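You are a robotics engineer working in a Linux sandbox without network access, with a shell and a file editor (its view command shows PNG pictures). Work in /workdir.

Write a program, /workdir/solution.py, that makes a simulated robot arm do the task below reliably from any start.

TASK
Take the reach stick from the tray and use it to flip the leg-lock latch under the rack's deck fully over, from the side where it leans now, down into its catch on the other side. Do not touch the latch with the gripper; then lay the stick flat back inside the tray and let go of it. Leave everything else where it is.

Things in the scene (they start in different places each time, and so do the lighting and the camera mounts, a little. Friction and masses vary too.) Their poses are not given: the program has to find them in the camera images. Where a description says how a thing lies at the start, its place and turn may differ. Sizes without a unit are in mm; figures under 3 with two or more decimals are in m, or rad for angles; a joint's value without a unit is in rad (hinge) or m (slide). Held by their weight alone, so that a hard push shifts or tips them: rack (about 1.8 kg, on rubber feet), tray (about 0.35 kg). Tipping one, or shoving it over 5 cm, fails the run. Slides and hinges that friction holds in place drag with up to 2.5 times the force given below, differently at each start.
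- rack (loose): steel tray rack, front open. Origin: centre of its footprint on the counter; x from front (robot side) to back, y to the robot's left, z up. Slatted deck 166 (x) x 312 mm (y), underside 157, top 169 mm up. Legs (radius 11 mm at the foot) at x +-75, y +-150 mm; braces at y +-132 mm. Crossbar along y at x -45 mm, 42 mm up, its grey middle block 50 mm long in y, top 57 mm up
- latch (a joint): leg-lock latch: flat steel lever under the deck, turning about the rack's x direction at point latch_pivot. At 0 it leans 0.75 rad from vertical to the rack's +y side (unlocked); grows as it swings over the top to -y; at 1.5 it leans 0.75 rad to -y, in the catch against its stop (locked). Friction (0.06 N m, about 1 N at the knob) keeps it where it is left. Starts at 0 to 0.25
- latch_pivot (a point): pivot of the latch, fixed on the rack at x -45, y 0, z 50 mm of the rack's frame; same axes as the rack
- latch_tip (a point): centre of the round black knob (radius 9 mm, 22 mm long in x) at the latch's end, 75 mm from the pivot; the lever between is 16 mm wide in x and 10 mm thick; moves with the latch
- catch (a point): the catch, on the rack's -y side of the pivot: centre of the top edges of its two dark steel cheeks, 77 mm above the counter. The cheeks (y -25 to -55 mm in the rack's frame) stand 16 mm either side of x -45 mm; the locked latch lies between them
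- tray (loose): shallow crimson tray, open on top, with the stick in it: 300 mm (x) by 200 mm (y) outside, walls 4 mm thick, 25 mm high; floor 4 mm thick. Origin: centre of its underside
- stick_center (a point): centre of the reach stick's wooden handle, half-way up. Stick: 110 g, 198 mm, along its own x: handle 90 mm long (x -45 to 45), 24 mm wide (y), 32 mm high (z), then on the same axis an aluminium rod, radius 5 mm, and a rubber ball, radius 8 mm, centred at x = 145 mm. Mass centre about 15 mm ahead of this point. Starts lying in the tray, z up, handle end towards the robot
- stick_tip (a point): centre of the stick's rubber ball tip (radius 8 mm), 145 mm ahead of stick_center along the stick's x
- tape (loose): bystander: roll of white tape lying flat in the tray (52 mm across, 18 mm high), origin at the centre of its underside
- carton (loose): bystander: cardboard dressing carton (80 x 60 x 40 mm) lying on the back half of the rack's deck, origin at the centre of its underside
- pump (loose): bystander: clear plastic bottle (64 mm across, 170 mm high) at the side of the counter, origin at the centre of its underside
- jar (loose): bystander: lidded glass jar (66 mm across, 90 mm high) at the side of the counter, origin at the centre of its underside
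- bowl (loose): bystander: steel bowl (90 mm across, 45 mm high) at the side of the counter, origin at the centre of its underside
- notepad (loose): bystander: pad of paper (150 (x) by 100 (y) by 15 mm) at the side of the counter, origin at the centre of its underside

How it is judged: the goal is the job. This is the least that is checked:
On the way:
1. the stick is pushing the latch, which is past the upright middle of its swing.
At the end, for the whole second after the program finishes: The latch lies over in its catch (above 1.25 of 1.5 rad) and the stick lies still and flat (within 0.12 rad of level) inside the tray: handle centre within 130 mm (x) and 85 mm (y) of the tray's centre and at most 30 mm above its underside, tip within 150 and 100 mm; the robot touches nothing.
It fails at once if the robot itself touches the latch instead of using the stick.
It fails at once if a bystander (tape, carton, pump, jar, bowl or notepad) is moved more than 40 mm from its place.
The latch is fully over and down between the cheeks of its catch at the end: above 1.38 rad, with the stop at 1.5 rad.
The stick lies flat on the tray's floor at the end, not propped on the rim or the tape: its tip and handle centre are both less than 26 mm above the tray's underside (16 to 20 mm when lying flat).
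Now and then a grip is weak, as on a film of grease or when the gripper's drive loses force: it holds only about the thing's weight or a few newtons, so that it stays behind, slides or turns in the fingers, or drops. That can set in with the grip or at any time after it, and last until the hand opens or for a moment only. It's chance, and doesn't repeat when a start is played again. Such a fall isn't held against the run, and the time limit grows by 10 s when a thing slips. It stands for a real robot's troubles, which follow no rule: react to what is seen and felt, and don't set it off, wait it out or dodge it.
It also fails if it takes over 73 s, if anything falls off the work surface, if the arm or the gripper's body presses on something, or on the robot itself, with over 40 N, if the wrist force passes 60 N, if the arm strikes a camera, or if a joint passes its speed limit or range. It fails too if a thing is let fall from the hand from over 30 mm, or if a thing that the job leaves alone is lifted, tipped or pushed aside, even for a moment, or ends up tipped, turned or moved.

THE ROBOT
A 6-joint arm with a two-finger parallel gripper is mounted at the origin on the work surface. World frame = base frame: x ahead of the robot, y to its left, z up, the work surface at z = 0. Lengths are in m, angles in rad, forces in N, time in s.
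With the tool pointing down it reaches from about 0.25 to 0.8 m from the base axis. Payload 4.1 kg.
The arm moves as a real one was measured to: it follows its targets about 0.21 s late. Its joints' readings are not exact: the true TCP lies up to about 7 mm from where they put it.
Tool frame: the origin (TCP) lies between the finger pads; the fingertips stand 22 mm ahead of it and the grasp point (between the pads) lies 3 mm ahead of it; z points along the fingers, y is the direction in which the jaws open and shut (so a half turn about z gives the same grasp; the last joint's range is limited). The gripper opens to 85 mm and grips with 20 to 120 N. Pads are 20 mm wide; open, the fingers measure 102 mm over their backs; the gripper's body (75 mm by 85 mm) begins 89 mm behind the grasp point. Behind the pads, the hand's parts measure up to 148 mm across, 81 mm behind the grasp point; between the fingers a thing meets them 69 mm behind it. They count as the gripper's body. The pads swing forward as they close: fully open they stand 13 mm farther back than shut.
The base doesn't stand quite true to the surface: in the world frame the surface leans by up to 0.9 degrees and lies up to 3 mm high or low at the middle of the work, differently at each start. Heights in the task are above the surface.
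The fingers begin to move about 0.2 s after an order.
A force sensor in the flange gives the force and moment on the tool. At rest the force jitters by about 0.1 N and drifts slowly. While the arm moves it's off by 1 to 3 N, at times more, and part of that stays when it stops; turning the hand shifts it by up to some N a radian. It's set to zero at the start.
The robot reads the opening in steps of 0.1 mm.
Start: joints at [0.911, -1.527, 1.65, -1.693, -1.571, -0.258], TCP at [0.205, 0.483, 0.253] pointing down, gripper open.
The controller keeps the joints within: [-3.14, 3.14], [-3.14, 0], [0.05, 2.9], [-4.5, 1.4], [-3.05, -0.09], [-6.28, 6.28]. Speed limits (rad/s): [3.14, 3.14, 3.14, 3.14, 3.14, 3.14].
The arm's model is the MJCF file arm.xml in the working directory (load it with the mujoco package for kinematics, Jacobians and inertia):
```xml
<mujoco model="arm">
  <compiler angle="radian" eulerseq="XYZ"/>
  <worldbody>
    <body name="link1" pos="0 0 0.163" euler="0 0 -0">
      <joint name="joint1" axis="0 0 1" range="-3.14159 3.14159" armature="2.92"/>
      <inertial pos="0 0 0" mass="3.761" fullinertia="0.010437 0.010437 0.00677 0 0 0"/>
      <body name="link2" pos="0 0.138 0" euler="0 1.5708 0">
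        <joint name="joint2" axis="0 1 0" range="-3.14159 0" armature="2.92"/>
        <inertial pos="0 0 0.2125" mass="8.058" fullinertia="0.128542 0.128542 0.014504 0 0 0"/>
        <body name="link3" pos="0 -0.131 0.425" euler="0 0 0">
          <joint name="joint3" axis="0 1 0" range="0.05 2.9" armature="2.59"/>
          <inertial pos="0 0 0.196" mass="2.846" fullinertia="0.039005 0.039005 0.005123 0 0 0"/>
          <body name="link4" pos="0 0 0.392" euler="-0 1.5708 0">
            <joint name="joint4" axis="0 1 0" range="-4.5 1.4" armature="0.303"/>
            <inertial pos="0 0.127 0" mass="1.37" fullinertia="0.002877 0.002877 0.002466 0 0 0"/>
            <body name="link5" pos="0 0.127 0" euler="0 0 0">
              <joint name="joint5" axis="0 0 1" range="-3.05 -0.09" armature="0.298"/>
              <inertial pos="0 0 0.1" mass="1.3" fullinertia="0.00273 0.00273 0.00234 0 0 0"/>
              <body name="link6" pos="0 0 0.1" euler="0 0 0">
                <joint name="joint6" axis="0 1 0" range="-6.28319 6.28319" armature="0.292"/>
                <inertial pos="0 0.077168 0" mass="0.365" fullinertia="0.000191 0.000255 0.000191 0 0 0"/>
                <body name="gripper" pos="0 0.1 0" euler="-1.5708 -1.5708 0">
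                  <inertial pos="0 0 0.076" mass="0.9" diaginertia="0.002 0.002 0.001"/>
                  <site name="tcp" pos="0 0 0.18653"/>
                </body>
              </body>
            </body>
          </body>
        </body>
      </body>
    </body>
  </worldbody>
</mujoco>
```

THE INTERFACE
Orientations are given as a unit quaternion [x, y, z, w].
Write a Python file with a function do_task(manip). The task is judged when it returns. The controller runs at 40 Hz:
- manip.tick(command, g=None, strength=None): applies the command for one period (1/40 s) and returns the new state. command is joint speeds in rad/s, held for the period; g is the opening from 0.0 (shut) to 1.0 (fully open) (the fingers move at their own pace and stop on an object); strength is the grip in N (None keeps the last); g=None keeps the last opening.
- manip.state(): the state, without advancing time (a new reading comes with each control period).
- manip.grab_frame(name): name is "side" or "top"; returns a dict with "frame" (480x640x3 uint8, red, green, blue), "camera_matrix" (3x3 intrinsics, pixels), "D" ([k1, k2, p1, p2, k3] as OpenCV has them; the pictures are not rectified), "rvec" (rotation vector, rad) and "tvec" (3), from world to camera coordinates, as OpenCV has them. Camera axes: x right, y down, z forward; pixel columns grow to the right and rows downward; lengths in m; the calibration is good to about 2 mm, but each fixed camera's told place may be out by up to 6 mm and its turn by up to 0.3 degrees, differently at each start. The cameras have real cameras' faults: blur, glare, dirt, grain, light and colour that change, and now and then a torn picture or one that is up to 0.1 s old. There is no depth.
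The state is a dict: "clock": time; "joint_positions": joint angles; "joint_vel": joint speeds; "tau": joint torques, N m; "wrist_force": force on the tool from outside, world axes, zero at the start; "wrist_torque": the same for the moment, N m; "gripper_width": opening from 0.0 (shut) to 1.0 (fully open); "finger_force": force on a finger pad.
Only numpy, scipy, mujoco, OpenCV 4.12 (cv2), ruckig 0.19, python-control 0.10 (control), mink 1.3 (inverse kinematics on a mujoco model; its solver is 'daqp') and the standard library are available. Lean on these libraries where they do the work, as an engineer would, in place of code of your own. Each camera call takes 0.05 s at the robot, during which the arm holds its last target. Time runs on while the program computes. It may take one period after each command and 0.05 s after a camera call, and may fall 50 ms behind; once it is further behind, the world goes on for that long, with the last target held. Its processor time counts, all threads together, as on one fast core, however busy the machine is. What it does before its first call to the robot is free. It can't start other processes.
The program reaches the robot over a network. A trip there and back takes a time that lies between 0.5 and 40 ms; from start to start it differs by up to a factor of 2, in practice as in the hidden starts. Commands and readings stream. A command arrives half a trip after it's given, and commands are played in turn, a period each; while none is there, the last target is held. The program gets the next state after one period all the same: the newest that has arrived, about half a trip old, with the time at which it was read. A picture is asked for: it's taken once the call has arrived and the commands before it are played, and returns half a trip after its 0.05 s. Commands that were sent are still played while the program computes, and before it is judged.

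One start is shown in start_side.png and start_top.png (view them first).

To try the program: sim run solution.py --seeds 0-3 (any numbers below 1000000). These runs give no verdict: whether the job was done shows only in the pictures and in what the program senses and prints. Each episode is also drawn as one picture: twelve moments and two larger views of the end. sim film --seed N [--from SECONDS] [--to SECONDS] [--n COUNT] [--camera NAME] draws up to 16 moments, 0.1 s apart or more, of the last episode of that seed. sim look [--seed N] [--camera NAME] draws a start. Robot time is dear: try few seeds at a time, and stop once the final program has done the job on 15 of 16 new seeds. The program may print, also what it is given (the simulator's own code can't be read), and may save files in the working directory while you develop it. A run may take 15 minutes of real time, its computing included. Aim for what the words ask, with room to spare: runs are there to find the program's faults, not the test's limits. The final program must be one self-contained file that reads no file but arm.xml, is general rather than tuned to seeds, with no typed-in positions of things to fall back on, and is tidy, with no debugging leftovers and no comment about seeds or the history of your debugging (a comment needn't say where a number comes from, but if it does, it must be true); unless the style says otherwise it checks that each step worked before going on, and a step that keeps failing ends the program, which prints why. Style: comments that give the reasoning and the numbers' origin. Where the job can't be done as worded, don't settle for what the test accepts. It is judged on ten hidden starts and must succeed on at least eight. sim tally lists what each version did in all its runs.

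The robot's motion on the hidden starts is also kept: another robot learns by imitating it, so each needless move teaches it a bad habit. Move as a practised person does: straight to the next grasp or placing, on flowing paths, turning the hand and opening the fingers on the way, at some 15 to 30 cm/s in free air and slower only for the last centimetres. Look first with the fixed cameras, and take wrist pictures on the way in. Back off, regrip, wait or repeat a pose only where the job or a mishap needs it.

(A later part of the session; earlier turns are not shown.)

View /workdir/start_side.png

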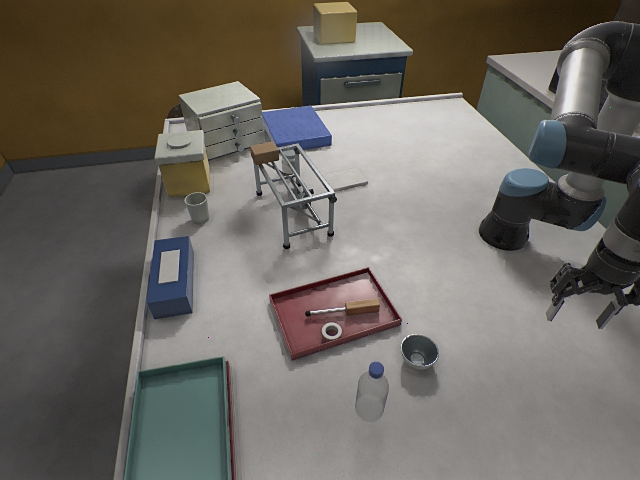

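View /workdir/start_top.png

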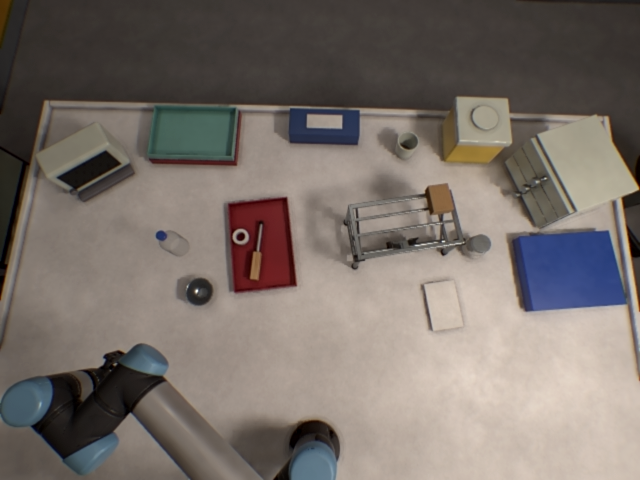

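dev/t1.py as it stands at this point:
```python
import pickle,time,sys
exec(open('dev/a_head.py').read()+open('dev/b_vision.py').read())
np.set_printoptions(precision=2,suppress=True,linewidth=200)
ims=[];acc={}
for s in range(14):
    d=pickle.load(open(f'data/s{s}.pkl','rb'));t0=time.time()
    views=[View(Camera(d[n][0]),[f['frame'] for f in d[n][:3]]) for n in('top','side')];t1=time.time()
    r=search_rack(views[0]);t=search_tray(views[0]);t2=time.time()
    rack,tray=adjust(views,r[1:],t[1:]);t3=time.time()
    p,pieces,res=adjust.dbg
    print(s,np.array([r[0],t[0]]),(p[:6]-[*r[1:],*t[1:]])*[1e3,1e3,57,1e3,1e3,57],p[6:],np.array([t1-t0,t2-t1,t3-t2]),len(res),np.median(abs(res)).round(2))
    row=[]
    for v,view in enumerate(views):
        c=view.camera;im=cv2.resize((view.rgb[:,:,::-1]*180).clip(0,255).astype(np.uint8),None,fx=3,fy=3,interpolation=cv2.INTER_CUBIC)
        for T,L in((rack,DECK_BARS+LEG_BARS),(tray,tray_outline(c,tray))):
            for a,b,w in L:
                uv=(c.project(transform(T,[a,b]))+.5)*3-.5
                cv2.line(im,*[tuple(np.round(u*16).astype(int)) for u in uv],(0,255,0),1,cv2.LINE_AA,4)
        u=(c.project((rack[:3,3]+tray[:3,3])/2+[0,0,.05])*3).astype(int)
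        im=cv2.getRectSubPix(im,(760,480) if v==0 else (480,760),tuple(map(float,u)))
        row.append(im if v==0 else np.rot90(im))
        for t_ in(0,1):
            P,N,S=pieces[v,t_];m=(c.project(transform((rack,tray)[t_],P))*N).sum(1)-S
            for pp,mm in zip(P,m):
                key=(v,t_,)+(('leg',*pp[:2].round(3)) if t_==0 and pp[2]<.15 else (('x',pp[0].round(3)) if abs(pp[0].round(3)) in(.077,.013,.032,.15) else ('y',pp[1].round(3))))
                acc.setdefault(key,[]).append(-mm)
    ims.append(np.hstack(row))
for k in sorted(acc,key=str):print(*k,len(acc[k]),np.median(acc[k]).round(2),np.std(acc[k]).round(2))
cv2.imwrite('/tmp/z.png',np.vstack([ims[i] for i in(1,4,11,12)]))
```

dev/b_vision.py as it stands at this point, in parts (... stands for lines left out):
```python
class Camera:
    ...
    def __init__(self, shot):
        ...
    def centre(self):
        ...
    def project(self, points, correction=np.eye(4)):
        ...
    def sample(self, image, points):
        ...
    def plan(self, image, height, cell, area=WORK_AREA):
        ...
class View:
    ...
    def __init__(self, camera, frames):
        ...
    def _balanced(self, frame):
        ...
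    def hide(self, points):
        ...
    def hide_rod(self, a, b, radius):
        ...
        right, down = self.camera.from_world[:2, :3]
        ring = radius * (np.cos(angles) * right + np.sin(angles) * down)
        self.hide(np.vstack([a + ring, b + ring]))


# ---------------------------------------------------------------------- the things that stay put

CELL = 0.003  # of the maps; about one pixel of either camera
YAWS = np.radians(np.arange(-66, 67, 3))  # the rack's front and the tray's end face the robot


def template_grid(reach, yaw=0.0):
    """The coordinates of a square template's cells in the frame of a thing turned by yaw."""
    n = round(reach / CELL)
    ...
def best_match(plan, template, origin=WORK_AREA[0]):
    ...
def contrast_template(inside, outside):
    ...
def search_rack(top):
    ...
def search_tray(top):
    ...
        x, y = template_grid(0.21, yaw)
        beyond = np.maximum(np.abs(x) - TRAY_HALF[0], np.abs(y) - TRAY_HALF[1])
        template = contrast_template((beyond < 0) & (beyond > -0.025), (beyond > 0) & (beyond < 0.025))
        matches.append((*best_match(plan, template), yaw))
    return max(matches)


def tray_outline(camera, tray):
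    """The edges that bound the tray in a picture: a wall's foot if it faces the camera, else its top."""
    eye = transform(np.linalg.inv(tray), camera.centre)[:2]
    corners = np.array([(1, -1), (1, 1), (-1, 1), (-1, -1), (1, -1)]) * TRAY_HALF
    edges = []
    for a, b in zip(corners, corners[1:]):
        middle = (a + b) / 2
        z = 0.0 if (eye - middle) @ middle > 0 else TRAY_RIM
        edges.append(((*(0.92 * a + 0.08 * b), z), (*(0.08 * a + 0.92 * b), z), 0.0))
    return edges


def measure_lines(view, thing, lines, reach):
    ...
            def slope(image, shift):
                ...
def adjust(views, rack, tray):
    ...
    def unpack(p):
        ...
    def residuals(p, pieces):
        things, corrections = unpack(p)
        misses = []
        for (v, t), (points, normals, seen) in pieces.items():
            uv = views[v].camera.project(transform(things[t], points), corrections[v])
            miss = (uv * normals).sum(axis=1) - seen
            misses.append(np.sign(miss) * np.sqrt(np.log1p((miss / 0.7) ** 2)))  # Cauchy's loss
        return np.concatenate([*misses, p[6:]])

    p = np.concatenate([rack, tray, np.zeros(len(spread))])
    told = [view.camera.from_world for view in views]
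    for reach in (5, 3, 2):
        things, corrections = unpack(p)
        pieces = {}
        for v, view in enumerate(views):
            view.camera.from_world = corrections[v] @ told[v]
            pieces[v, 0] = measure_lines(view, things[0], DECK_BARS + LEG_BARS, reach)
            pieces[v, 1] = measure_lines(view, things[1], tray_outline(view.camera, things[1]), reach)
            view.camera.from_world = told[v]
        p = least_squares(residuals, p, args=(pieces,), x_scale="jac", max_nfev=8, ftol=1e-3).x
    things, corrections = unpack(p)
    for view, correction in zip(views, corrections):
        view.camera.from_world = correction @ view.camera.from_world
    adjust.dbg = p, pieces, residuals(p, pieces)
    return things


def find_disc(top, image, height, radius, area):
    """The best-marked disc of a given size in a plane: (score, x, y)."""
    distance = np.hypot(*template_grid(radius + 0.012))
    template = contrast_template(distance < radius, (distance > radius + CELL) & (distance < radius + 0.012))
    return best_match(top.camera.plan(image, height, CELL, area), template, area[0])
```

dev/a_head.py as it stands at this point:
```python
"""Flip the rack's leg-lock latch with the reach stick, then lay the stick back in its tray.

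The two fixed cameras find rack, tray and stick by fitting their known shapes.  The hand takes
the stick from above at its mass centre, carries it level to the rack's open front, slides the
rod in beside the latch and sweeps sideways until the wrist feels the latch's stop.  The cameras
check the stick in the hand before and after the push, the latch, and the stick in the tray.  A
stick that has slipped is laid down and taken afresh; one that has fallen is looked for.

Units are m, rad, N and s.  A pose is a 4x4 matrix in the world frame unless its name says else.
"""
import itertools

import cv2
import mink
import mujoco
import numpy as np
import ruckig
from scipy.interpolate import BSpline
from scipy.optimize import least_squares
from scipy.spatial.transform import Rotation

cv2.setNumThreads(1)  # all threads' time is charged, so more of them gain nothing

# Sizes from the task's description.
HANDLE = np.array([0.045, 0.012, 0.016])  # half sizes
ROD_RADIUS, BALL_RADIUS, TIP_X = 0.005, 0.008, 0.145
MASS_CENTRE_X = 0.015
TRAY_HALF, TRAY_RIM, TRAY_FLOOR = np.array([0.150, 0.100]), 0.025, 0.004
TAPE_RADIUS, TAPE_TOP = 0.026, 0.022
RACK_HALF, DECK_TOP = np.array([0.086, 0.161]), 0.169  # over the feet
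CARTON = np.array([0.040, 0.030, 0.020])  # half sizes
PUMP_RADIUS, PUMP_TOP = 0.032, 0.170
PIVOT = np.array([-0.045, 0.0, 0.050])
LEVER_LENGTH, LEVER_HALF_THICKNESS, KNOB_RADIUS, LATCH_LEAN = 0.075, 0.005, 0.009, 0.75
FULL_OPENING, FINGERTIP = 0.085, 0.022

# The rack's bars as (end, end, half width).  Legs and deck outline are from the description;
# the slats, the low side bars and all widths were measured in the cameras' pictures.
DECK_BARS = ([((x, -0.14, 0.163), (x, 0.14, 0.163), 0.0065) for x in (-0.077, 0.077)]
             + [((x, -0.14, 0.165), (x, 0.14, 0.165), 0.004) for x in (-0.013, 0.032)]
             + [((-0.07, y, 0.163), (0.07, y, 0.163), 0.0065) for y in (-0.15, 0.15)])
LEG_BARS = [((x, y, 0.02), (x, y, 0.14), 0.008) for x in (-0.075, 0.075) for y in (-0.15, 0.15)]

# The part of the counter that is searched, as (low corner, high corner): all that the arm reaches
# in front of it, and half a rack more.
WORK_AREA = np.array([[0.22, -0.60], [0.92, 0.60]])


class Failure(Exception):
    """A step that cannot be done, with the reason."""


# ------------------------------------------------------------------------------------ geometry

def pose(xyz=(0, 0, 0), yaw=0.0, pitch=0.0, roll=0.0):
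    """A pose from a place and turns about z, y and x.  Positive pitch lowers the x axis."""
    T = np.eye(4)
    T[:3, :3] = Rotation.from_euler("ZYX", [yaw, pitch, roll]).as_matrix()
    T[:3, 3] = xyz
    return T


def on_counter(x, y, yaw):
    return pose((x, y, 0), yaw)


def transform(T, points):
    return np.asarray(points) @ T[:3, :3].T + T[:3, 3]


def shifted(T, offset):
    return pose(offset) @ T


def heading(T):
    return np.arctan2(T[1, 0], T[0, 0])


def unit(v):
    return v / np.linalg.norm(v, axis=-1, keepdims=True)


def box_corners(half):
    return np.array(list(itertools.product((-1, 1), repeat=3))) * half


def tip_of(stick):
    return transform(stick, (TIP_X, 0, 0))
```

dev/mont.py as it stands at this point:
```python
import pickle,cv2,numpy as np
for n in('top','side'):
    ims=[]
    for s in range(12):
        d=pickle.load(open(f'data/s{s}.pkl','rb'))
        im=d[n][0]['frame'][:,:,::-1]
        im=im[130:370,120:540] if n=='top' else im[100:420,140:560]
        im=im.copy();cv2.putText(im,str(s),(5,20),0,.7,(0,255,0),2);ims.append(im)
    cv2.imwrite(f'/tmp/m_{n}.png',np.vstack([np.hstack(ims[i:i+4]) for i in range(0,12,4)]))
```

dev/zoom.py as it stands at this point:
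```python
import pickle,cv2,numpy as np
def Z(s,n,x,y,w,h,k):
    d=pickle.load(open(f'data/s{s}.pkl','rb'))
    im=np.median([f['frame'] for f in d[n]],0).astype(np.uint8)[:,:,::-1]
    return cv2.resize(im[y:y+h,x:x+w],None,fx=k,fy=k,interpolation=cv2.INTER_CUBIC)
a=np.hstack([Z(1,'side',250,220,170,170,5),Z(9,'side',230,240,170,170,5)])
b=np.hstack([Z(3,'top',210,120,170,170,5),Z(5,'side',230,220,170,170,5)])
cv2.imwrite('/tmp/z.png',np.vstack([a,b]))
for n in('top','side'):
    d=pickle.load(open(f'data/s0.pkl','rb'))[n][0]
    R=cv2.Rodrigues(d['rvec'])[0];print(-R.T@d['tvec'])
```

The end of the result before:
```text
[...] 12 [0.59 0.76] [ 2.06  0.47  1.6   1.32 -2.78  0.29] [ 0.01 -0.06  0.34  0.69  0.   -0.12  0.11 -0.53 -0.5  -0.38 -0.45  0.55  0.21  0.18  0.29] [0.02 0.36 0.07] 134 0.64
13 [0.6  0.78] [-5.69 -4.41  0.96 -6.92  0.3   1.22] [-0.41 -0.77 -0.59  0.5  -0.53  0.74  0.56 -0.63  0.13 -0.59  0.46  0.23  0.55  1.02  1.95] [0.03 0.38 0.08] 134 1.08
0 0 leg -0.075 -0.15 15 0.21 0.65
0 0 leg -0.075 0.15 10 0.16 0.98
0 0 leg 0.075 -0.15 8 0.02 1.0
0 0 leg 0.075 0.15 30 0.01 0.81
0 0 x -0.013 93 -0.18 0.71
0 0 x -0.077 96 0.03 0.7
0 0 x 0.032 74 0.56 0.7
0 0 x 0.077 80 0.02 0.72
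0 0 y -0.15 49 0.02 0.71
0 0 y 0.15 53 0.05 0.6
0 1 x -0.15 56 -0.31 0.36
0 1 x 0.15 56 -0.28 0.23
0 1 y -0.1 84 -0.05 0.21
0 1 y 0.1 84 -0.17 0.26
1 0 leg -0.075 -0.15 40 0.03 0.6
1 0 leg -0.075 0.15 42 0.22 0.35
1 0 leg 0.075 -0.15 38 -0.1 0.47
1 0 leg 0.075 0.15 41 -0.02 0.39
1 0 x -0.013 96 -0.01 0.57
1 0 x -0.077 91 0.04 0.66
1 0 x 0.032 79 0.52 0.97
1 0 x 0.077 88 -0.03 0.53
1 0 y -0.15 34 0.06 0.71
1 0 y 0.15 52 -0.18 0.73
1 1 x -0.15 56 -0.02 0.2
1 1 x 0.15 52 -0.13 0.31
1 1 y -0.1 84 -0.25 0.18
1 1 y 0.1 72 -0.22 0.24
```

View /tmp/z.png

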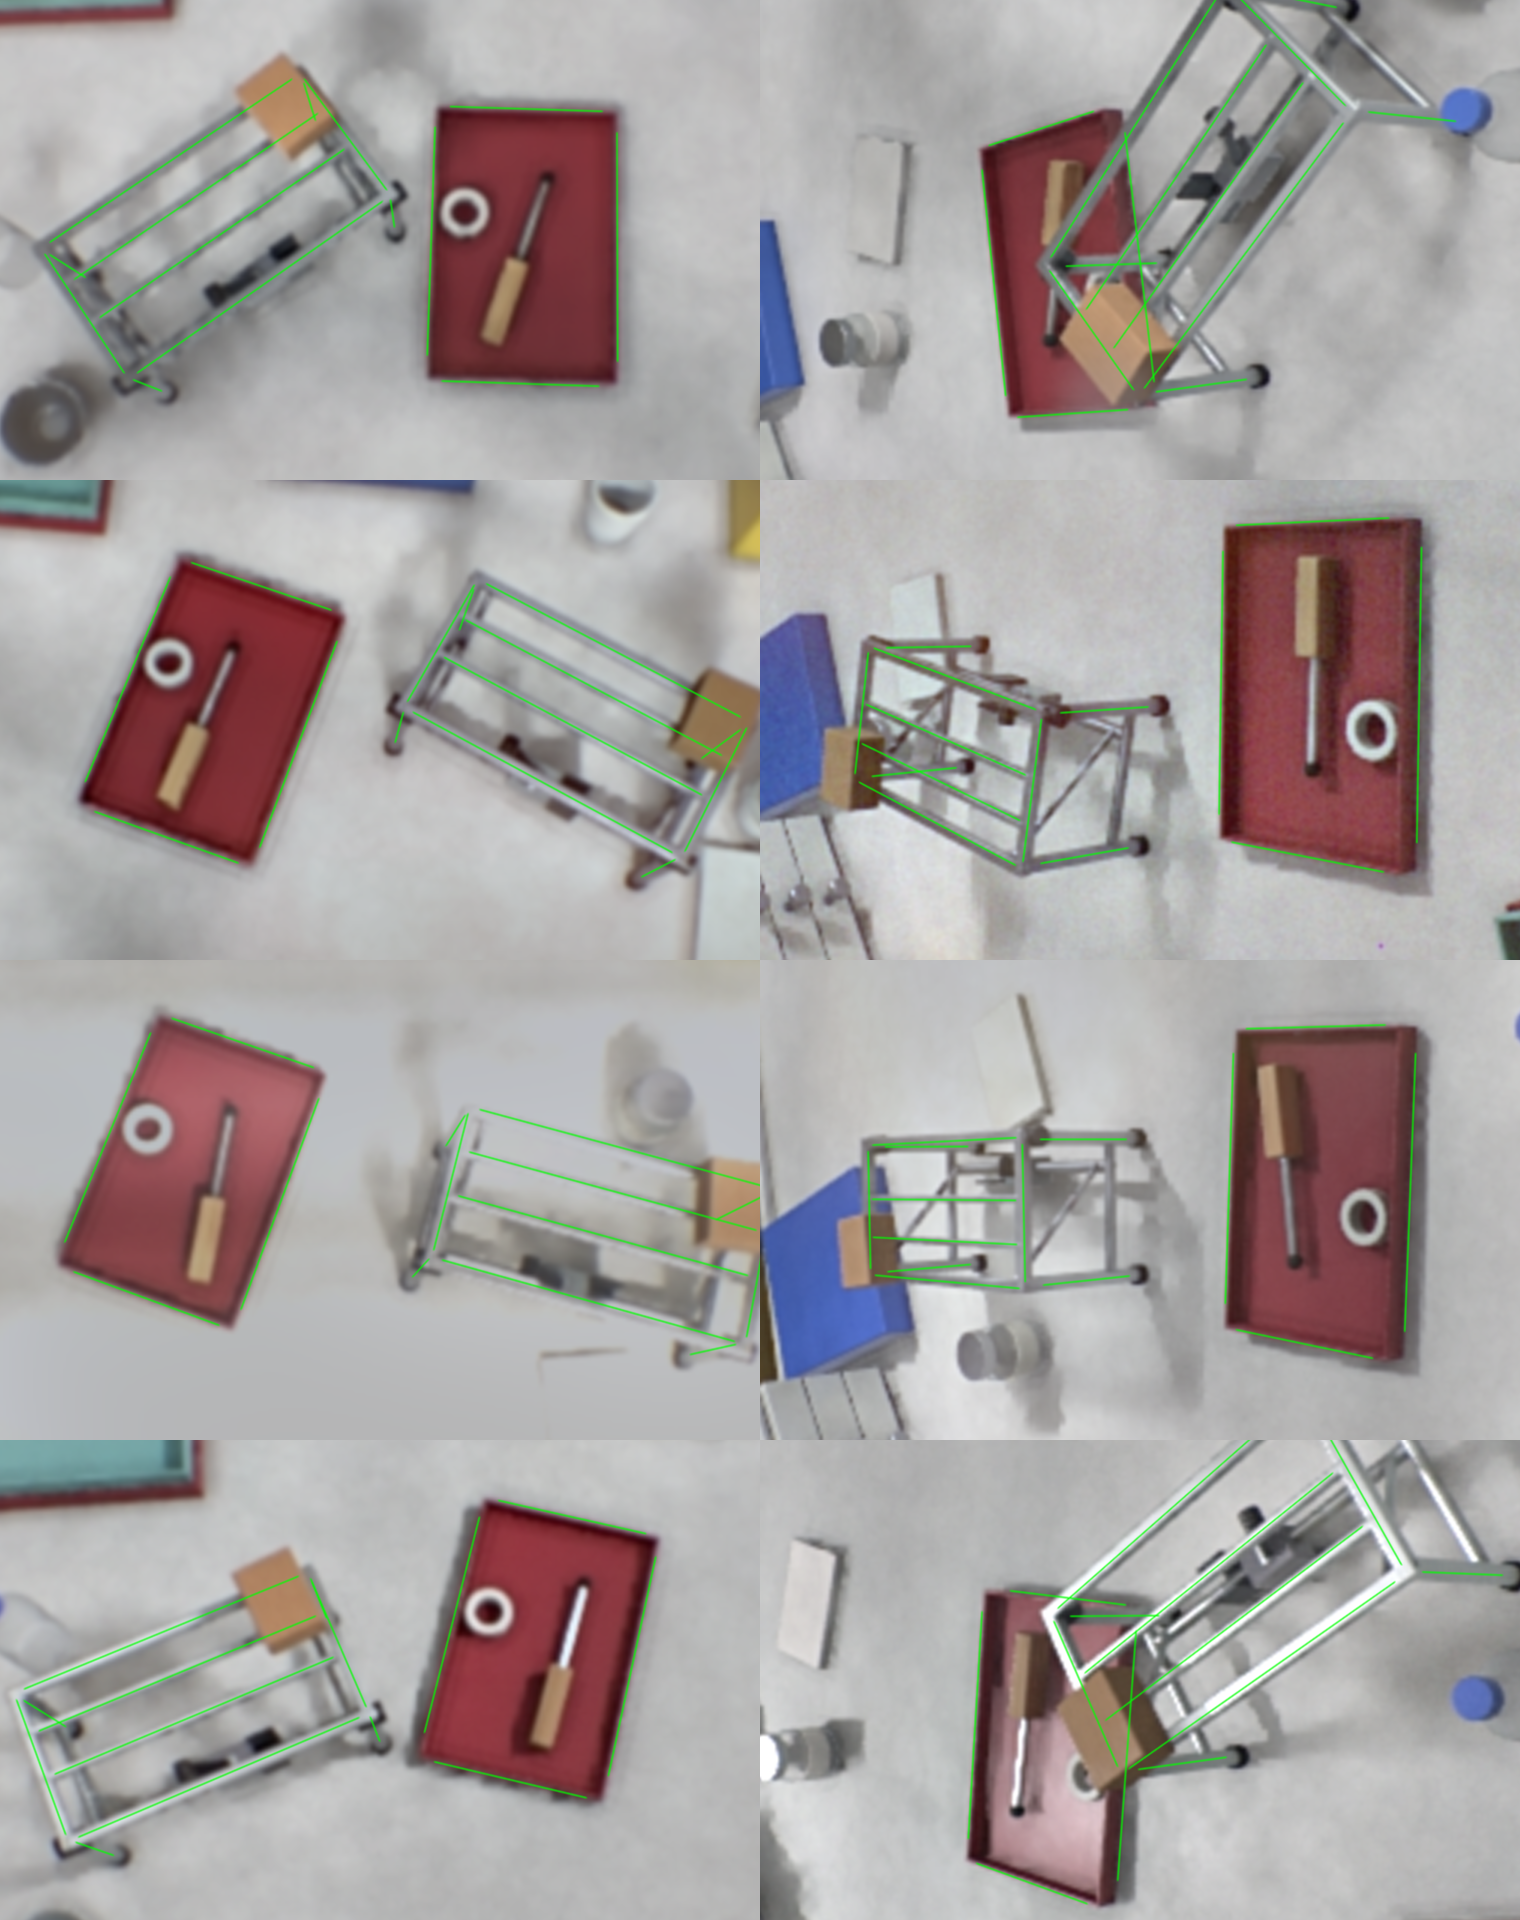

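```bash
cd /workdir; python - <<'E'
s=open('dev/b_vision.py').read()
a=s.index('CELL = 0.003');b=s.index('def tray_outline')
s=s[:a]+'''YAWS = np.radians(np.arange(-64, 65, 4))  # the rack's front and the tray's end face the robot


def template_grid(reach, cell, yaw=0.0):
    """The coordinates of a square template's cells in the frame of a thing turned by yaw."""
    n = round(reach / cell)
    y, x = np.mgrid[-n:n + 1, -n:n + 1] * cell
    return x * np.cos(yaw) + y * np.sin(yaw), y * np.cos(yaw) - x * np.sin(yaw)


def best_match(plan, template, cell, area=WORK_AREA):
    """Where a template correlates best with a map: (score, x, y)."""
    response = cv2.filter2D(plan, -1, template.astype(np.float32), borderType=cv2.BORDER_REPLICATE)
    _, score, _, index = cv2.minMaxLoc(response)
    return score, *(area[0] + np.array(index) * cell)


def contrast_template(inside, outside):
    return inside / inside.sum() - outside / outside.sum()


def search_rack(views, cell=0.004):
    """Match the deck's bars by the direction of edges alone, as steel may look dark or bright."""
    directions = 0
    for view in views:
        plan = np.log(view.camera.plan(view.grey, 0.165, cell) + 0.05)
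        gradient = (cv2.Sobel(plan, -1, 1, 0) + 1j * cv2.Sobel(plan, -1, 0, 1)) / 8
        # Squaring doubles the angle, so both edges of a bar count alike; those under 3 % fade out.
        directions = directions + gradient ** 2 / (np.abs(gradient) ** 2 + 0.03 ** 2) / len(views)
    matches = []
    for yaw in YAWS:
        x, y = template_grid(0.18, cell, yaw)
        template = np.zeros_like(x)
        for a, b, _ in DECK_BARS:
            on_bar = (x > a[0] - 0.007) & (x < b[0] + 0.007) & (y > a[1] - 0.007) & (y < b[1] + 0.007)
            template[on_bar] = 1 if a[0] == b[0] else -1
        along_y = np.float32((directions * np.exp(-2j * yaw)).real)
        matches.append((*best_match(along_y, template / np.abs(template).sum(), cell), yaw))
    return max(matches)


def search_tray(top, cell=0.006):
    """Match a red rectangle that has no red around it."""
    plan = np.clip(top.camera.plan(top.red, TRAY_RIM / 2, cell) / 0.2, 0, 1)
    matches = []
    for yaw in YAWS:
        x, y = template_grid(0.21, cell, yaw)
        beyond = np.maximum(np.abs(x) - TRAY_HALF[0], np.abs(y) - TRAY_HALF[1])
        band = np.abs(beyond) < 0.025
        template = contrast_template(band & (beyond < 0), band & (beyond > 0))
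        matches.append((*best_match(plan, template, cell), yaw))
    return max(matches)


def search_disc(top, image, height, radii, area, cell=0.002):
    """The brightest disc or ring with these (inner, outer) radii in a plane: (score, x, y)."""
    distance = np.hypot(*template_grid(radii[1] + 0.008, cell))
    inside = (distance >= radii[0]) & (distance < radii[1])
    template = contrast_template(inside, ~inside & (distance < radii[1] + 0.008))
    return best_match(top.camera.plan(image, height, cell, area), template, cell, area)


'''+s[b:s.index('def find_disc')]
s=s.replace('max_nfev=8, ftol=1e-3','max_nfev=MAXN, ftol=FTOL')
open('dev/b_vision.py','w').write(s)
h=open('dev/a_head.py').read().replace('(-0.013, 0.032)','(-0.0125, 0.034)');open('dev/a_head.py','w').write(h)
t=open('dev/t1.py').read().replace('search_rack(views[0])','search_rack(views)').replace('(.077,.013,.032,.15)','(.077,.012,.013,.034,.15)').replace('ims=[]','MAXN=int(sys.argv[1]);FTOL=float(sys.argv[2]);ims=[]');open('dev/t1.py','w').write(t)
E
python dev/t1.py 8 1e-3 | head -14; python dev/t1.py 100 1e-7
```

```text
0 [0.46 0.72] [-8.73 -9.81  1.16 -7.49  0.06 -1.68] [-0.73 -0.83 -0.16  0.53 -0.51  1.    0.63  0.13  1.27 -0.45  0.26 -0.3  -0.3  -0.38  0.41] [0.04 0.13 0.09] 132 1.05
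1 [0.44 0.84] [-5.39 -0.64 -2.34  0.95 -3.35 -0.07] [-0.71  0.62  0.53 -0.29 -0.84 -0.53 -0.6  -0.44  0.42 -0.14 -0.06  0.41 -0.3   1.06  0.64] [0.03 0.13 0.08] 126 0.78
2 [0.53 0.79] [-2.55 -5.5  -1.01 -2.52  1.29 -0.34] [-0.09  0.19 -0.05  0.26  0.08 -0.03 -0.21  0.76  0.82 -0.28 -0.35 -1.31 -0.56 -0.4   0.99] [0.02 0.13 0.07] 136 0.78
3 [0.52 0.76] [ 0.97  0.2  -1.3  -2.02  1.89  0.37] [ 0.15 -0.14  0.79  0.36  0.24  0.07  0.33 -0.04 -0.15 -0.15 -0.03 -0.26 -0.31 -0.45  0.65] [0.02 0.13 0.09] 133 0.53
4 [0.51 0.79] [-1.43 -0.43 -0.71 -0.66 -1.22  1.14] [-0.26  0.45  0.56  0.59  0.06 -0.39 -0.38  0.27  0.44 -0.84 -0.47 -0.3  -0.57  1.06 -0.17] [0.02 0.13 0.07] 136 0.83
5 [0.5  0.81] [-0.73  1.32  0.5  -1.11 -1.09 -1.04] [-0.37 -0.05  0.31  0.64 -0.43 -0.25  0.09  0.13  0.62 -0.43 -0.33 -0.7  -0.41  0.45  2.31] [0.02 0.13 0.07] 134 0.77
6 [0.54 0.8 ] [-3.86 -6.45 -1.99 -4.37  3.01  0.29] [ 0.1   0.13 -0.35 -0.6   0.29 -0.25 -0.17  0.15 -0.06  0.24  0.35 -0.43  0.12  0.7   0.  ] [0.03 0.13 0.09] 137 0.44
7 [0.54 0.82] [ 2.8   4.38 -0.22  4.07 -1.8  -1.08] [-0.25 -0.02  0.45  0.27 -0.47 -0.08  0.04 -0.23  0.16  0.   -0.24 -0.35 -0.19 -0.63  2.31] [0.02 0.12 0.08] 134 0.73
8 [0.49 0.77] [-2.1   6.08 -1.82 -5.13 -1.81  2.07] [-0.32 -0.48 -0.21 -0.07 -0.33  0.18  0.38 -0.18  0.34  0.12  0.37 -0.05  0.1   0.48  0.74] [0.02 0.13 0.08] 134 0.74
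9 [0.48 0.76] [-1.77 -7.53  1.19 -0.03  3.36 -0.68] [ 0.15 -0.35  0.28  0.4   0.33  0.25  0.4   0.68  0.5  -0.57  0.33 -0.99 -0.51  1.1   1.01] [0.02 0.13 0.07] 137 0.86
10 [0.52 0.8 ] [-2.1  -5.56 -0.57 -8.08 -0.   -0.34] [ 0.1  -0.    0.32  0.62  0.2   0.31  0.05  0.7   0.53 -0.84 -0.03 -0.92 -0.6   0.39  0.71] [0.02 0.12 0.07] 136 0.62
11 [0.4  0.81] [ 0.32 -0.66 -0.77  7.72 -4.04 -0.88] [-0.2   0.86  0.1  -0.77 -0.42 -1.26 -0.83  0.16  0.09  0.68 -0.39 -0.2  -0.23  0.65 -0.13] [0.02 0.12 0.07] 123 1.03
12 [0.58 0.78] [-0.06  1.54 -0.37 -1.79 -2.63 -1.68] [-0.   -0.09  0.43  0.75  0.02 -0.11  0.17 -0.59 -0.54 -0.35 -0.52  0.55  0.2  -0.1   0.38] [0.02 0.13 0.07] 134 0.57
13 [0.51 0.81] [-3.   -1.61  0.97 -3.68  0.18  1.16] [-0.45 -0.74 -0.45  0.47 -0.51  0.68  0.56 -0.68  0.13 -0.56  0.44  0.21  0.5   0.97  1.98] [0.02 0.13 0.07] 136 1.11
0 [0.46 0.72] [ -8.61 -10.01   1.13  -7.61  -0.15  -1.58] [-0.73 -0.82 -0.19  0.42 -0.51  0.97  0.61  0.16  1.29 -0.36  0.31 -0.33 -0.31 -0.43  0.35] [0.04 0.12 0.15] 132 1.05
1 [0.44 0.84] [-5.63 -0.66 -2.29  0.74 -3.74 -0.09] [-0.77  0.64  0.3  -0.47 -0.92 -0.53 -0.68 -0.41  0.53 -0.03 -0.    0.34 -0.24  0.99  0.66] [0.05 0.13 0.18] 127 0.77
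2 [0.53 0.79] [-2.57 -5.7  -1.08 -2.47  1.33 -0.34] [-0.1   0.19 -0.01  0.24  0.04 -0.03 -0.2   0.77  0.84 -0.27 -0.32 -1.28 -0.59 -0.4   0.95] [0.03 0.15 0.14] 137 0.75
3 [0.52 0.76] [ 0.69  1.8  -1.31 -2.08  1.79  0.27] [ 0.08 -0.05  0.47  0.13  0.16  0.05  0.16 -0.11 -0.15  0.01 -0.03 -0.3  -0.13 -0.68  0.91] [0.02 0.14 0.24] 136 0.6
4 [0.51 0.79] [-1.54 -0.16 -0.7  -0.54 -1.15  1.14] [-0.22  0.47  0.63  0.66  0.11 -0.38 -0.37  0.25  0.38 -0.91 -0.49 -0.27 -0.58  1.09 -0.14] [0.03 0.14 0.15] 136 0.85
5 [0.5  0.81] [-0.81  1.26  0.52 -1.05 -1.1  -1.02] [-0.37 -0.04  0.27  0.65 -0.43 -0.25  0.07  0.13  0.63 -0.42 -0.36 -0.71 -0.39  0.39  2.31] [0.02 0.14 0.14] 134 0.79
6 [0.54 0.8 ] [-3.7  -6.12 -2.03 -4.28  3.08  0.28] [ 0.09  0.12 -0.33 -0.66  0.32 -0.26 -0.16  0.1  -0.08  0.28  0.38 -0.41  0.14  0.71 -0.08] [0.03 0.14 0.21] 136 0.46
7 [0.54 0.82] [ 2.85  2.61 -0.18  4.82 -1.94 -1.11] [-0.3   0.17  0.87 -0.04 -0.43 -0.23 -0.05 -0.19  0.22  0.1  -0.03 -0.38 -0.46 -0.46  1.88] [0.03 0.14 0.27] 135 0.82
8 [0.49 0.77] [-2.16  6.04 -1.84 -5.04 -1.84  2.09] [-0.31 -0.47 -0.17 -0.08 -0.32  0.17  0.39 -0.19  0.33  0.12  0.39 -0.05  0.09  0.53  0.74] [0.03 0.14 0.15] 133 0.7
9 [0.48 0.76] [-1.76 -7.64  1.2  -0.13  2.78 -0.79] [ 0.1  -0.34  0.32  0.37  0.29  0.24  0.39  0.7   0.57 -0.55  0.35 -1.01 -0.56  1.12  1.  ] [0.03 0.15 0.15] 136 0.85
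10 [0.52 0.8 ] [-2.04 -5.53 -0.58 -8.05  0.23 -0.37] [ 0.13  0.01  0.4   0.64  0.22  0.32  0.06  0.69  0.49 -0.85 -0.03 -0.89 -0.62  0.38  0.68] [0.02 0.15 0.13] 136 0.64
11 [0.4  0.81] [ 0.31 -0.61 -0.75  7.68 -4.17 -0.84] [-0.22  0.85  0.04 -0.8  -0.42 -1.28 -0.84  0.17  0.13  0.7  -0.39 -0.27 -0.22  0.65 -0.05] [0.02 0.14 0.13] 125 1.01
12 [0.58 0.78] [-0.05  1.51 -0.38 -1.74 -2.7  -1.67] [-0.01 -0.09  0.44  0.74  0.01 -0.1   0.17 -0.59 -0.53 -0.34 -0.5   0.55  0.19 -0.11  0.39] [0.03 0.14 0.12] 134 0.57
13 [0.51 0.81] [-3.08 -1.52  0.94 -3.64  0.47  1.15] [-0.44 -0.72 -0.45  0.46 -0.5   0.68  0.54 -0.7   0.1  -0.58  0.46  0.23  0.52  1.    2.  ] [0.03 0.15 0.14] 135 1.08
0 0 leg -0.075 -0.15 16 0.22 0.76
0 0 leg -0.075 0.15 11 0.2 0.95
0 0 leg 0.075 -0.15 9 0.23 1.09
0 0 leg 0.075 0.15 28 -0.02 0.83
0 0 x -0.012 93 -0.17 0.71
0 0 x -0.077 94 -0.09 0.64
0 0 x 0.034 83 0.08 0.76
0 0 x 0.077 81 0.06 0.73
0 0 y -0.15 48 0.12 0.69
0 0 y 0.15 53 0.22 0.64
0 1 x -0.15 56 -0.29 0.37
0 1 x 0.15 56 -0.23 0.24
0 1 y -0.1 84 -0.11 0.23
0 1 y 0.1 84 -0.21 0.26
1 0 leg -0.075 -0.15 39 0.09 0.61
1 0 leg -0.075 0.15 42 0.18 0.34
1 0 leg 0.075 -0.15 38 -0.04 0.48
1 0 leg 0.075 0.15 41 0.02 0.41
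1 0 x -0.012 96 -0.02 0.54
1 0 x -0.077 91 0.06 0.65
1 0 x 0.034 83 0.08 0.71
1 0 x 0.077 88 0.01 0.53
1 0 y -0.15 34 -0.02 0.74
1 0 y 0.15 51 -0.08 0.73
1 1 x -0.15 56 -0.02 0.2
1 1 x 0.15 52 -0.09 0.3
1 1 y -0.1 84 -0.24 0.17
1 1 y 0.1 71 -0.23 0.26
```

```bash
cd /workdir; sed -i 's/max_nfev=MAXN, ftol=FTOL/max_nfev=10, ftol=1e-3/; /adjust.dbg/d' dev/b_vision.py
cat > dev/c_scene.py <<'E'

class Scene:
    """Where the things that stay put are, from the first look."""

    def __init__(self, views):
        top = views[0]
        rack, tray = search_rack(views), search_tray(top)
        # Both searches score about twice these limits when they are on the real thing.
        if rack[0] < 0.25 or tray[0] < 0.4:
            raise Failure("the rack or the tray is not to be seen")
        self.rack, self.tray = adjust(views, rack[1:], tray[1:])

        inside_tray = self.tray[:2, 3] + np.outer((-1, 1), (0.15, 0.12))
        _, x, y = search_disc(top, top.rgb[..., 2], TAPE_TOP, (0.015, TAPE_RADIUS), inside_tray)
        self.tape = pose((x, y, TAPE_TOP / 2))

        on_deck = self.rack[:2, 3] + np.outer((-1, 1), (0.18, 0.18))
        wood = np.minimum(top.wood, 0.1) - np.maximum(top.red - 0.4, 0)
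        height = DECK_TOP + CARTON[2]
        _, x, y = search_disc(top, wood, height, (0, 0.035), on_deck)
        self.carton = pose((x, y, height), heading(self.rack))

        # What the hand and the stick must keep clear of, as (pose, half sizes) of boxes.
        self.obstacles = [(self.rack, np.array([*RACK_HALF, DECK_TOP])),
                          (self.carton, CARTON + (0.006, 0.006, 0)),
                          (self.tape, np.array([0.022, 0.022, TAPE_TOP / 2]))]
        blue = np.minimum(-top.wood, 0.15)  # the pump, the only tall bystander, has a blue cap
        score, x, y = search_disc(top, blue, PUMP_TOP, (0, 0.014), WORK_AREA)
        self.dbg = score, x, y
        if score > 0.05:
            self.obstacles.append((pose((x, y, 0)), np.array([PUMP_RADIUS, PUMP_RADIUS, PUMP_TOP])))

    def hide_carton(self, views):
        """The carton is the colour of the stick's handle."""
        for view in views:
            view.hide(transform(self.carton, box_corners(CARTON + (0.008, 0.008, 0.003))))

    def gaps(self, centres, radii):
        """The gap between each obstacle (rows) and the nearest of some spheres."""
        gaps = []
        for T, half in self.obstacles:
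            beyond = np.abs(transform(np.linalg.inv(T), centres)) - half
            distance = np.linalg.norm(np.maximum(beyond, 0), axis=-1) + np.minimum(beyond.max(-1), 0)
            gaps.append((distance - radii).min(axis=-1))
        return np.array(gaps)


# ----------------------------------------------------------------------------------- the stick

def stick_scores(view, places, turns):
    """How well each of many poses of the stick explains a view: 0 for not at all, 1 at best."""
    camera, axis = view.camera, turns[:, :, 0]
    sight = unit(camera.centre - places)
    across = unit(np.cross(axis, sight))  # across the stick in the picture
    upward = np.cross(sight, across)

    def at(image, x, y, z=0.0):
        x, y, z = (v[..., None] for v in np.broadcast_arrays(x, y, z))
        return camera.sample(image, places[:, None] + x * axis[:, None] + y * across[:, None]
                             + z * upward[:, None])

    # Handle: wood 3 mm inside its outline and none 3 mm outside.
    half_width = np.abs(np.einsum("ni,nij->nj", across, turns)) @ HANDLE[:, None]
    slant = np.abs(np.einsum("ni,nij->nj", sight, turns)) + 1e-6
    half_length = HANDLE[0] + slant[:, :1] * (HANDLE[1:] / slant[:, 1:]).min(axis=1, keepdims=True)
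    u = np.array([-0.8, -0.4, 0, 0.4, 0.8] * 2 + [-1, -1, -1, 1, 1, 1])
    v = np.array([-1] * 5 + [1] * 5 + [-0.5, 0, 0.5] * 2)
    inside, outside = (at(view.wooden, u * (half_length + d * (np.abs(u) == 1)),
                          v * (half_width + d * (np.abs(v) == 1))) for d in (-0.003, 0.003))
    handle = (inside - outside).mean(axis=1) / 2

    # Rod: its colour differs from what lies on either side.
    x = np.linspace(0.06, 0.128, 8)
    middle, left, right = (at(view.rgb, x, y) for y in (0, 0.01, -0.01))
    ridge = np.minimum(*(np.linalg.norm(middle - side, axis=2) for side in (left, right)))
    rod = (np.tanh(ridge / 0.3) * at(view.visible, x, 0)).mean(axis=1)

    # Ball: darker than what is around it, most of all in red, which the tray is bright in.
    angles = np.linspace(0, 2 * np.pi, 8, endpoint=False)
    ball, around = (at(view.rgb, TIP_X, r * np.cos(angles), r * np.sin(angles))[..., 0] for r in (0.004, 0.012))
    darkness = 1 - ball.mean(axis=1) / (np.percentile(around, 30, axis=1) + 0.02)
    ball = np.clip(darkness / 0.6, 0, 1) * at(view.visible, [TIP_X], 0)[:, 0]
    return 0.5 * handle + 0.25 * rod + 0.25 * ball


def fit_stick(views, guess, spread, rounds=7, count=300):
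    """Improve a pose of the stick by the cross-entropy method: (each view's score, pose).

    spread is how far the guess may be out: along the stick's own axes, then about them.
    """
    for view in views:
        # Beside the counter's white, wood is about 0.2 greener than blue, or 0.12 in the shade.
        view.wooden = np.clip((view.wood - 0.06) / 0.05, -1, 1) * view.visible
    random = np.random.default_rng(0)
    spread = np.asarray(spread, float)
    mean, covariance = np.zeros(6), np.eye(6)
    for _ in range(rounds):
        trials = random.multivariate_normal(mean, covariance, count)
        places = transform(guess, trials[:, :3] * spread[:3])
        turns = guess[:3, :3] @ Rotation.from_rotvec(trials[:, 3:] * spread[3:]).as_matrix()
        scores = np.array([stick_scores(view, places, turns) for view in views])
        # Where the pictures leave a choice, stay near the guess.
        best = np.argsort(0.004 * (trials ** 2).sum(axis=1) - scores.sum(axis=0))[:count // 10]
        mean, covariance = trials[best].mean(axis=0), 0.8 * np.cov(trials[best].T) + 0.2 * covariance
    fitted = pose(places[best].mean(axis=0))
    fitted[:3, :3] = guess[:3, :3] @ Rotation.from_rotvec(mean[3:] * spread[3:]).as_matrix()
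    return scores[:, best].mean(axis=1), fitted


def search_stick(views, area, flat):
    """Look for the stick all over an area: (each view's score, pose).

    Unless it is known to lie flat in the tray, it may also lean on something or lie on its side.
    """
    height, cell = TRAY_FLOOR + HANDLE[2], 0.004
    top = views[0]
    wood = cv2.GaussianBlur(top.camera.plan(np.minimum(top.wood, 0.15) * top.visible, height, cell, area), (0, 0), 2)
    guesses = []
    for _ in range(1 if flat else 4):
        _, _, _, index = cv2.minMaxLoc(wood)
        cv2.circle(wood, index, round(HANDLE[0] / cell), -1, -1)
        guesses.append(area[0] + np.array(index) * cell)
    top.wooden = np.clip((top.wood - 0.06) / 0.05, -1, 1) * top.visible
    yaws = np.radians(np.arange(0, 360, 3))
    turns = np.repeat(Rotation.from_euler("z", yaws).as_matrix(), 7, axis=0)
    slides = np.tile(np.linspace(-0.03, 0.03, 7), len(yaws))[:, None] * turns[:, :, 0]
    matches = []
    for x, y in guesses:
        scores = stick_scores(top, (x, y, height) + slides, turns)
        i = scores.argmax()
        matches.append((scores[i], *((x, y, height) + slides[i]), yaws[i // 7]))
    _, *place, yaw = max(matches)
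    if flat:
        return fit_stick(views, pose(place, yaw), (0.005, 0.004, 0, 0, 0, 0.05))
    fits = [fit_stick(views, pose(place, yaw, 0, roll), (0.008, 0.006, 0.01, 0, 0.15, 0.08), 10, 500)
            for roll in (0, np.pi / 2)]
    return max(fits, key=lambda fit: fit[0].sum())
E
cat > dev/draw.py <<'E'
def draw(view,T,size=(130,130),k=3,centre=None,extra=()):
    c=view.camera;im=cv2.resize((view.rgb[:,:,::-1]*180*(0.6+0.4*view.visible[...,None])).clip(0,255).astype(np.uint8),None,fx=k,fy=k,interpolation=cv2.INTER_CUBIC)
    P=lambda p:np.round(((c.project(p)+.5)*k-.5)*16).astype(np.int32)
    for T_,col in [(T,(0,255,0)),*extra]:
        cv2.polylines(im,[cv2.convexHull(P(transform(T_,box_corners(HANDLE))))],True,col,1,cv2.LINE_AA,4)
        cv2.circle(im,tuple(P(tip_of(T_))),int(3.2*k*16),col,1,cv2.LINE_AA,4)
    u=c.project(transform(T,(.05,0,0)) if centre is None else centre)*k
    return cv2.getRectSubPix(im,(size[0]*k,size[1]*k),tuple(map(float,u)))
def grid(ims,n,f):
    ims=ims+[np.zeros_like(ims[0])]*(-len(ims)%n)
    cv2.imwrite(f,np.vstack([np.hstack(ims[i:i+n]) for i in range(0,len(ims),n)]))
E
cat > dev/t2.py <<'E'
import pickle,time,sys
exec(''.join(open(f'dev/{f}.py').read() for f in('a_head','b_vision','c_scene','draw')))
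np.set_printoptions(precision=2,suppress=True,linewidth=200)
ims=[]
for s in range(14):
    d=pickle.load(open(f'data/s{s}.pkl','rb'));t0=time.time()
    views=[View(Camera(d[n][0]),[f['frame'] for f in d[n][:3]]) for n in('top','side')]
    sc=Scene(views);sc.hide_carton(views);t1=time.time()
    s1,T=search_stick(views,sc.tray[:2,3]+np.outer((-1,1),(.17,.12)),True);t2=time.time()
    s2,T2=search_stick(views,WORK_AREA,False);t3=time.time()
    rel=lambda A,B:np.r_[(np.linalg.inv(A)@B)[:3,3]*1e3,Rotation.from_matrix(A[:3,:3].T@B[:3,:3]).as_euler('ZYX',degrees=True)].round(0)
    print(s,s1,rel(sc.tray,T)[[0,1,3]],s2,rel(T,T2),'tape',rel(sc.tray,sc.tape)[:2],rel(T,sc.tape)[:2],'carton',rel(sc.rack,sc.carton)[:2],np.array(sc.dbg),np.diff([t0,t1,t2,t3]))
    ims+=[draw(v,T,(90,90)) for v in views]
grid(ims,7,'/tmp/z.png')
E
python dev/t2.py
```

View /tmp/z.png

```text
0 [0.55 0.81] [-57.  -4.  -8.] [0.16 0.28] [ 351. -868.  -11.   94.    6.   90.] tape [22. 63.] [68. 78.] carton [  23. -112.] [ 0.16  0.92 -0.42] [0.29 0.04 0.18]
1 [0.78 0.29] [-65.  20. -18.] [0.78 0.43] [ 0.  1.  2. -0. -1.  0.] tape [32. 64.] [77. 73.] carton [  25. -118.] [ 0.13  0.92 -0.41] [0.28 0.04 0.16]
2 [0.81 0.9 ] [-48. -11.  -4.] [0.83 0.91] [-0.  1.  2. -0.  0. -0.] tape [29. 64.] [73. 80.] carton [  25. -114.] [ 0.09  0.92 -0.42] [0.24 0.04 0.18]
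3 [0.75 0.83] [-86.  -9.  -1.] [0.77 0.83] [-0. -1. -1.  0. -2. -0.] tape [29. 68.] [114.  79.] carton [  26. -106.] [ 0.11  0.92 -0.42] [0.28 0.04 0.17]
4 [0.77 0.77] [-72.   8.  -1.] [0.78 0.79] [-0.  0.  2. -0.  0.  0.] tape [31. 64.] [102.  59.] carton [  70. -118.] [ 0.13  0.91 -0.42] [0.25 0.04 0.17]
5 [0.79 0.58] [-59.  18. -18.] [0.79 0.59] [ 0. -0. -2.  0. -1.  0.] tape [32. 66.] [72. 75.] carton [  22. -109.] [ 0.13  0.91 -0.42] [0.25 0.04 0.17]
6 [0.85 0.74] [-61. -45.   2.] [0.85 0.75] [-0.  0.  2. -0.  1.  0.] tape [34. 65.] [100. 106.] carton [  21. -108.] [ 0.14  0.92 -0.42] [0.27 0.04 0.17]
7 [0.81 0.34] [-72. -29.  16.] [0.82 0.35] [-0. -1. -2.  0. -0. -0.] tape [26. 66.] [119.  64.] carton [  69. -111.] [ 0.11  0.92 -0.42] [0.25 0.04 0.16]
8 [0.78 0.74] [-75. -11.  -5.] [0.81 0.75] [-1.  0.  1.  1. -1.  0.] tape [21. 65.] [89. 84.] carton [  68. -112.] [ 0.14  0.92 -0.42] [0.23 0.04 0.16]
9 [0.77 0.65] [-77. -26.   9.] [0.76 0.68] [ 0. -1. -2.  0.  0.  0.] tape [32. 67.] [123.  74.] carton [  71. -115.] [ 0.1   0.92 -0.41] [0.24 0.04 0.15]
10 [0.8  0.72] [-61.   7. -13.] [0.81 0.74] [-0.  0.  1. -1.  2. -0.] tape [33. 66.] [78. 78.] carton [  20. -111.] [ 0.17  0.92 -0.41] [0.24 0.04 0.17]
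11 [0.7 0.7] [-70. -40.  10.] [0.7  0.71] [-0.  0.  1. -0.  0. -0.] tape [23. 63.] [109.  86.] carton [  62. -111.] [ 0.12  0.92 -0.42] [0.24 0.04 0.17]
12 [0.71 0.66] [-65. -25.  -2.] [0.76 0.7 ] [-0. -0. -3.  1. -4. -0.] tape [22. 64.] [83. 92.] carton [  69. -116.] [ 0.09  0.92 -0.42] [0.25 0.04 0.17]
13 [0.76 0.73] [-69. -27.  -7.] [0.76 0.73] [-0.  0. -0.  0. -0. -0.] tape [24. 67.] [ 80. 105.] carton [  30. -107.] [ 0.11  0.92 -0.42] [0.23 0.04 0.16]
```

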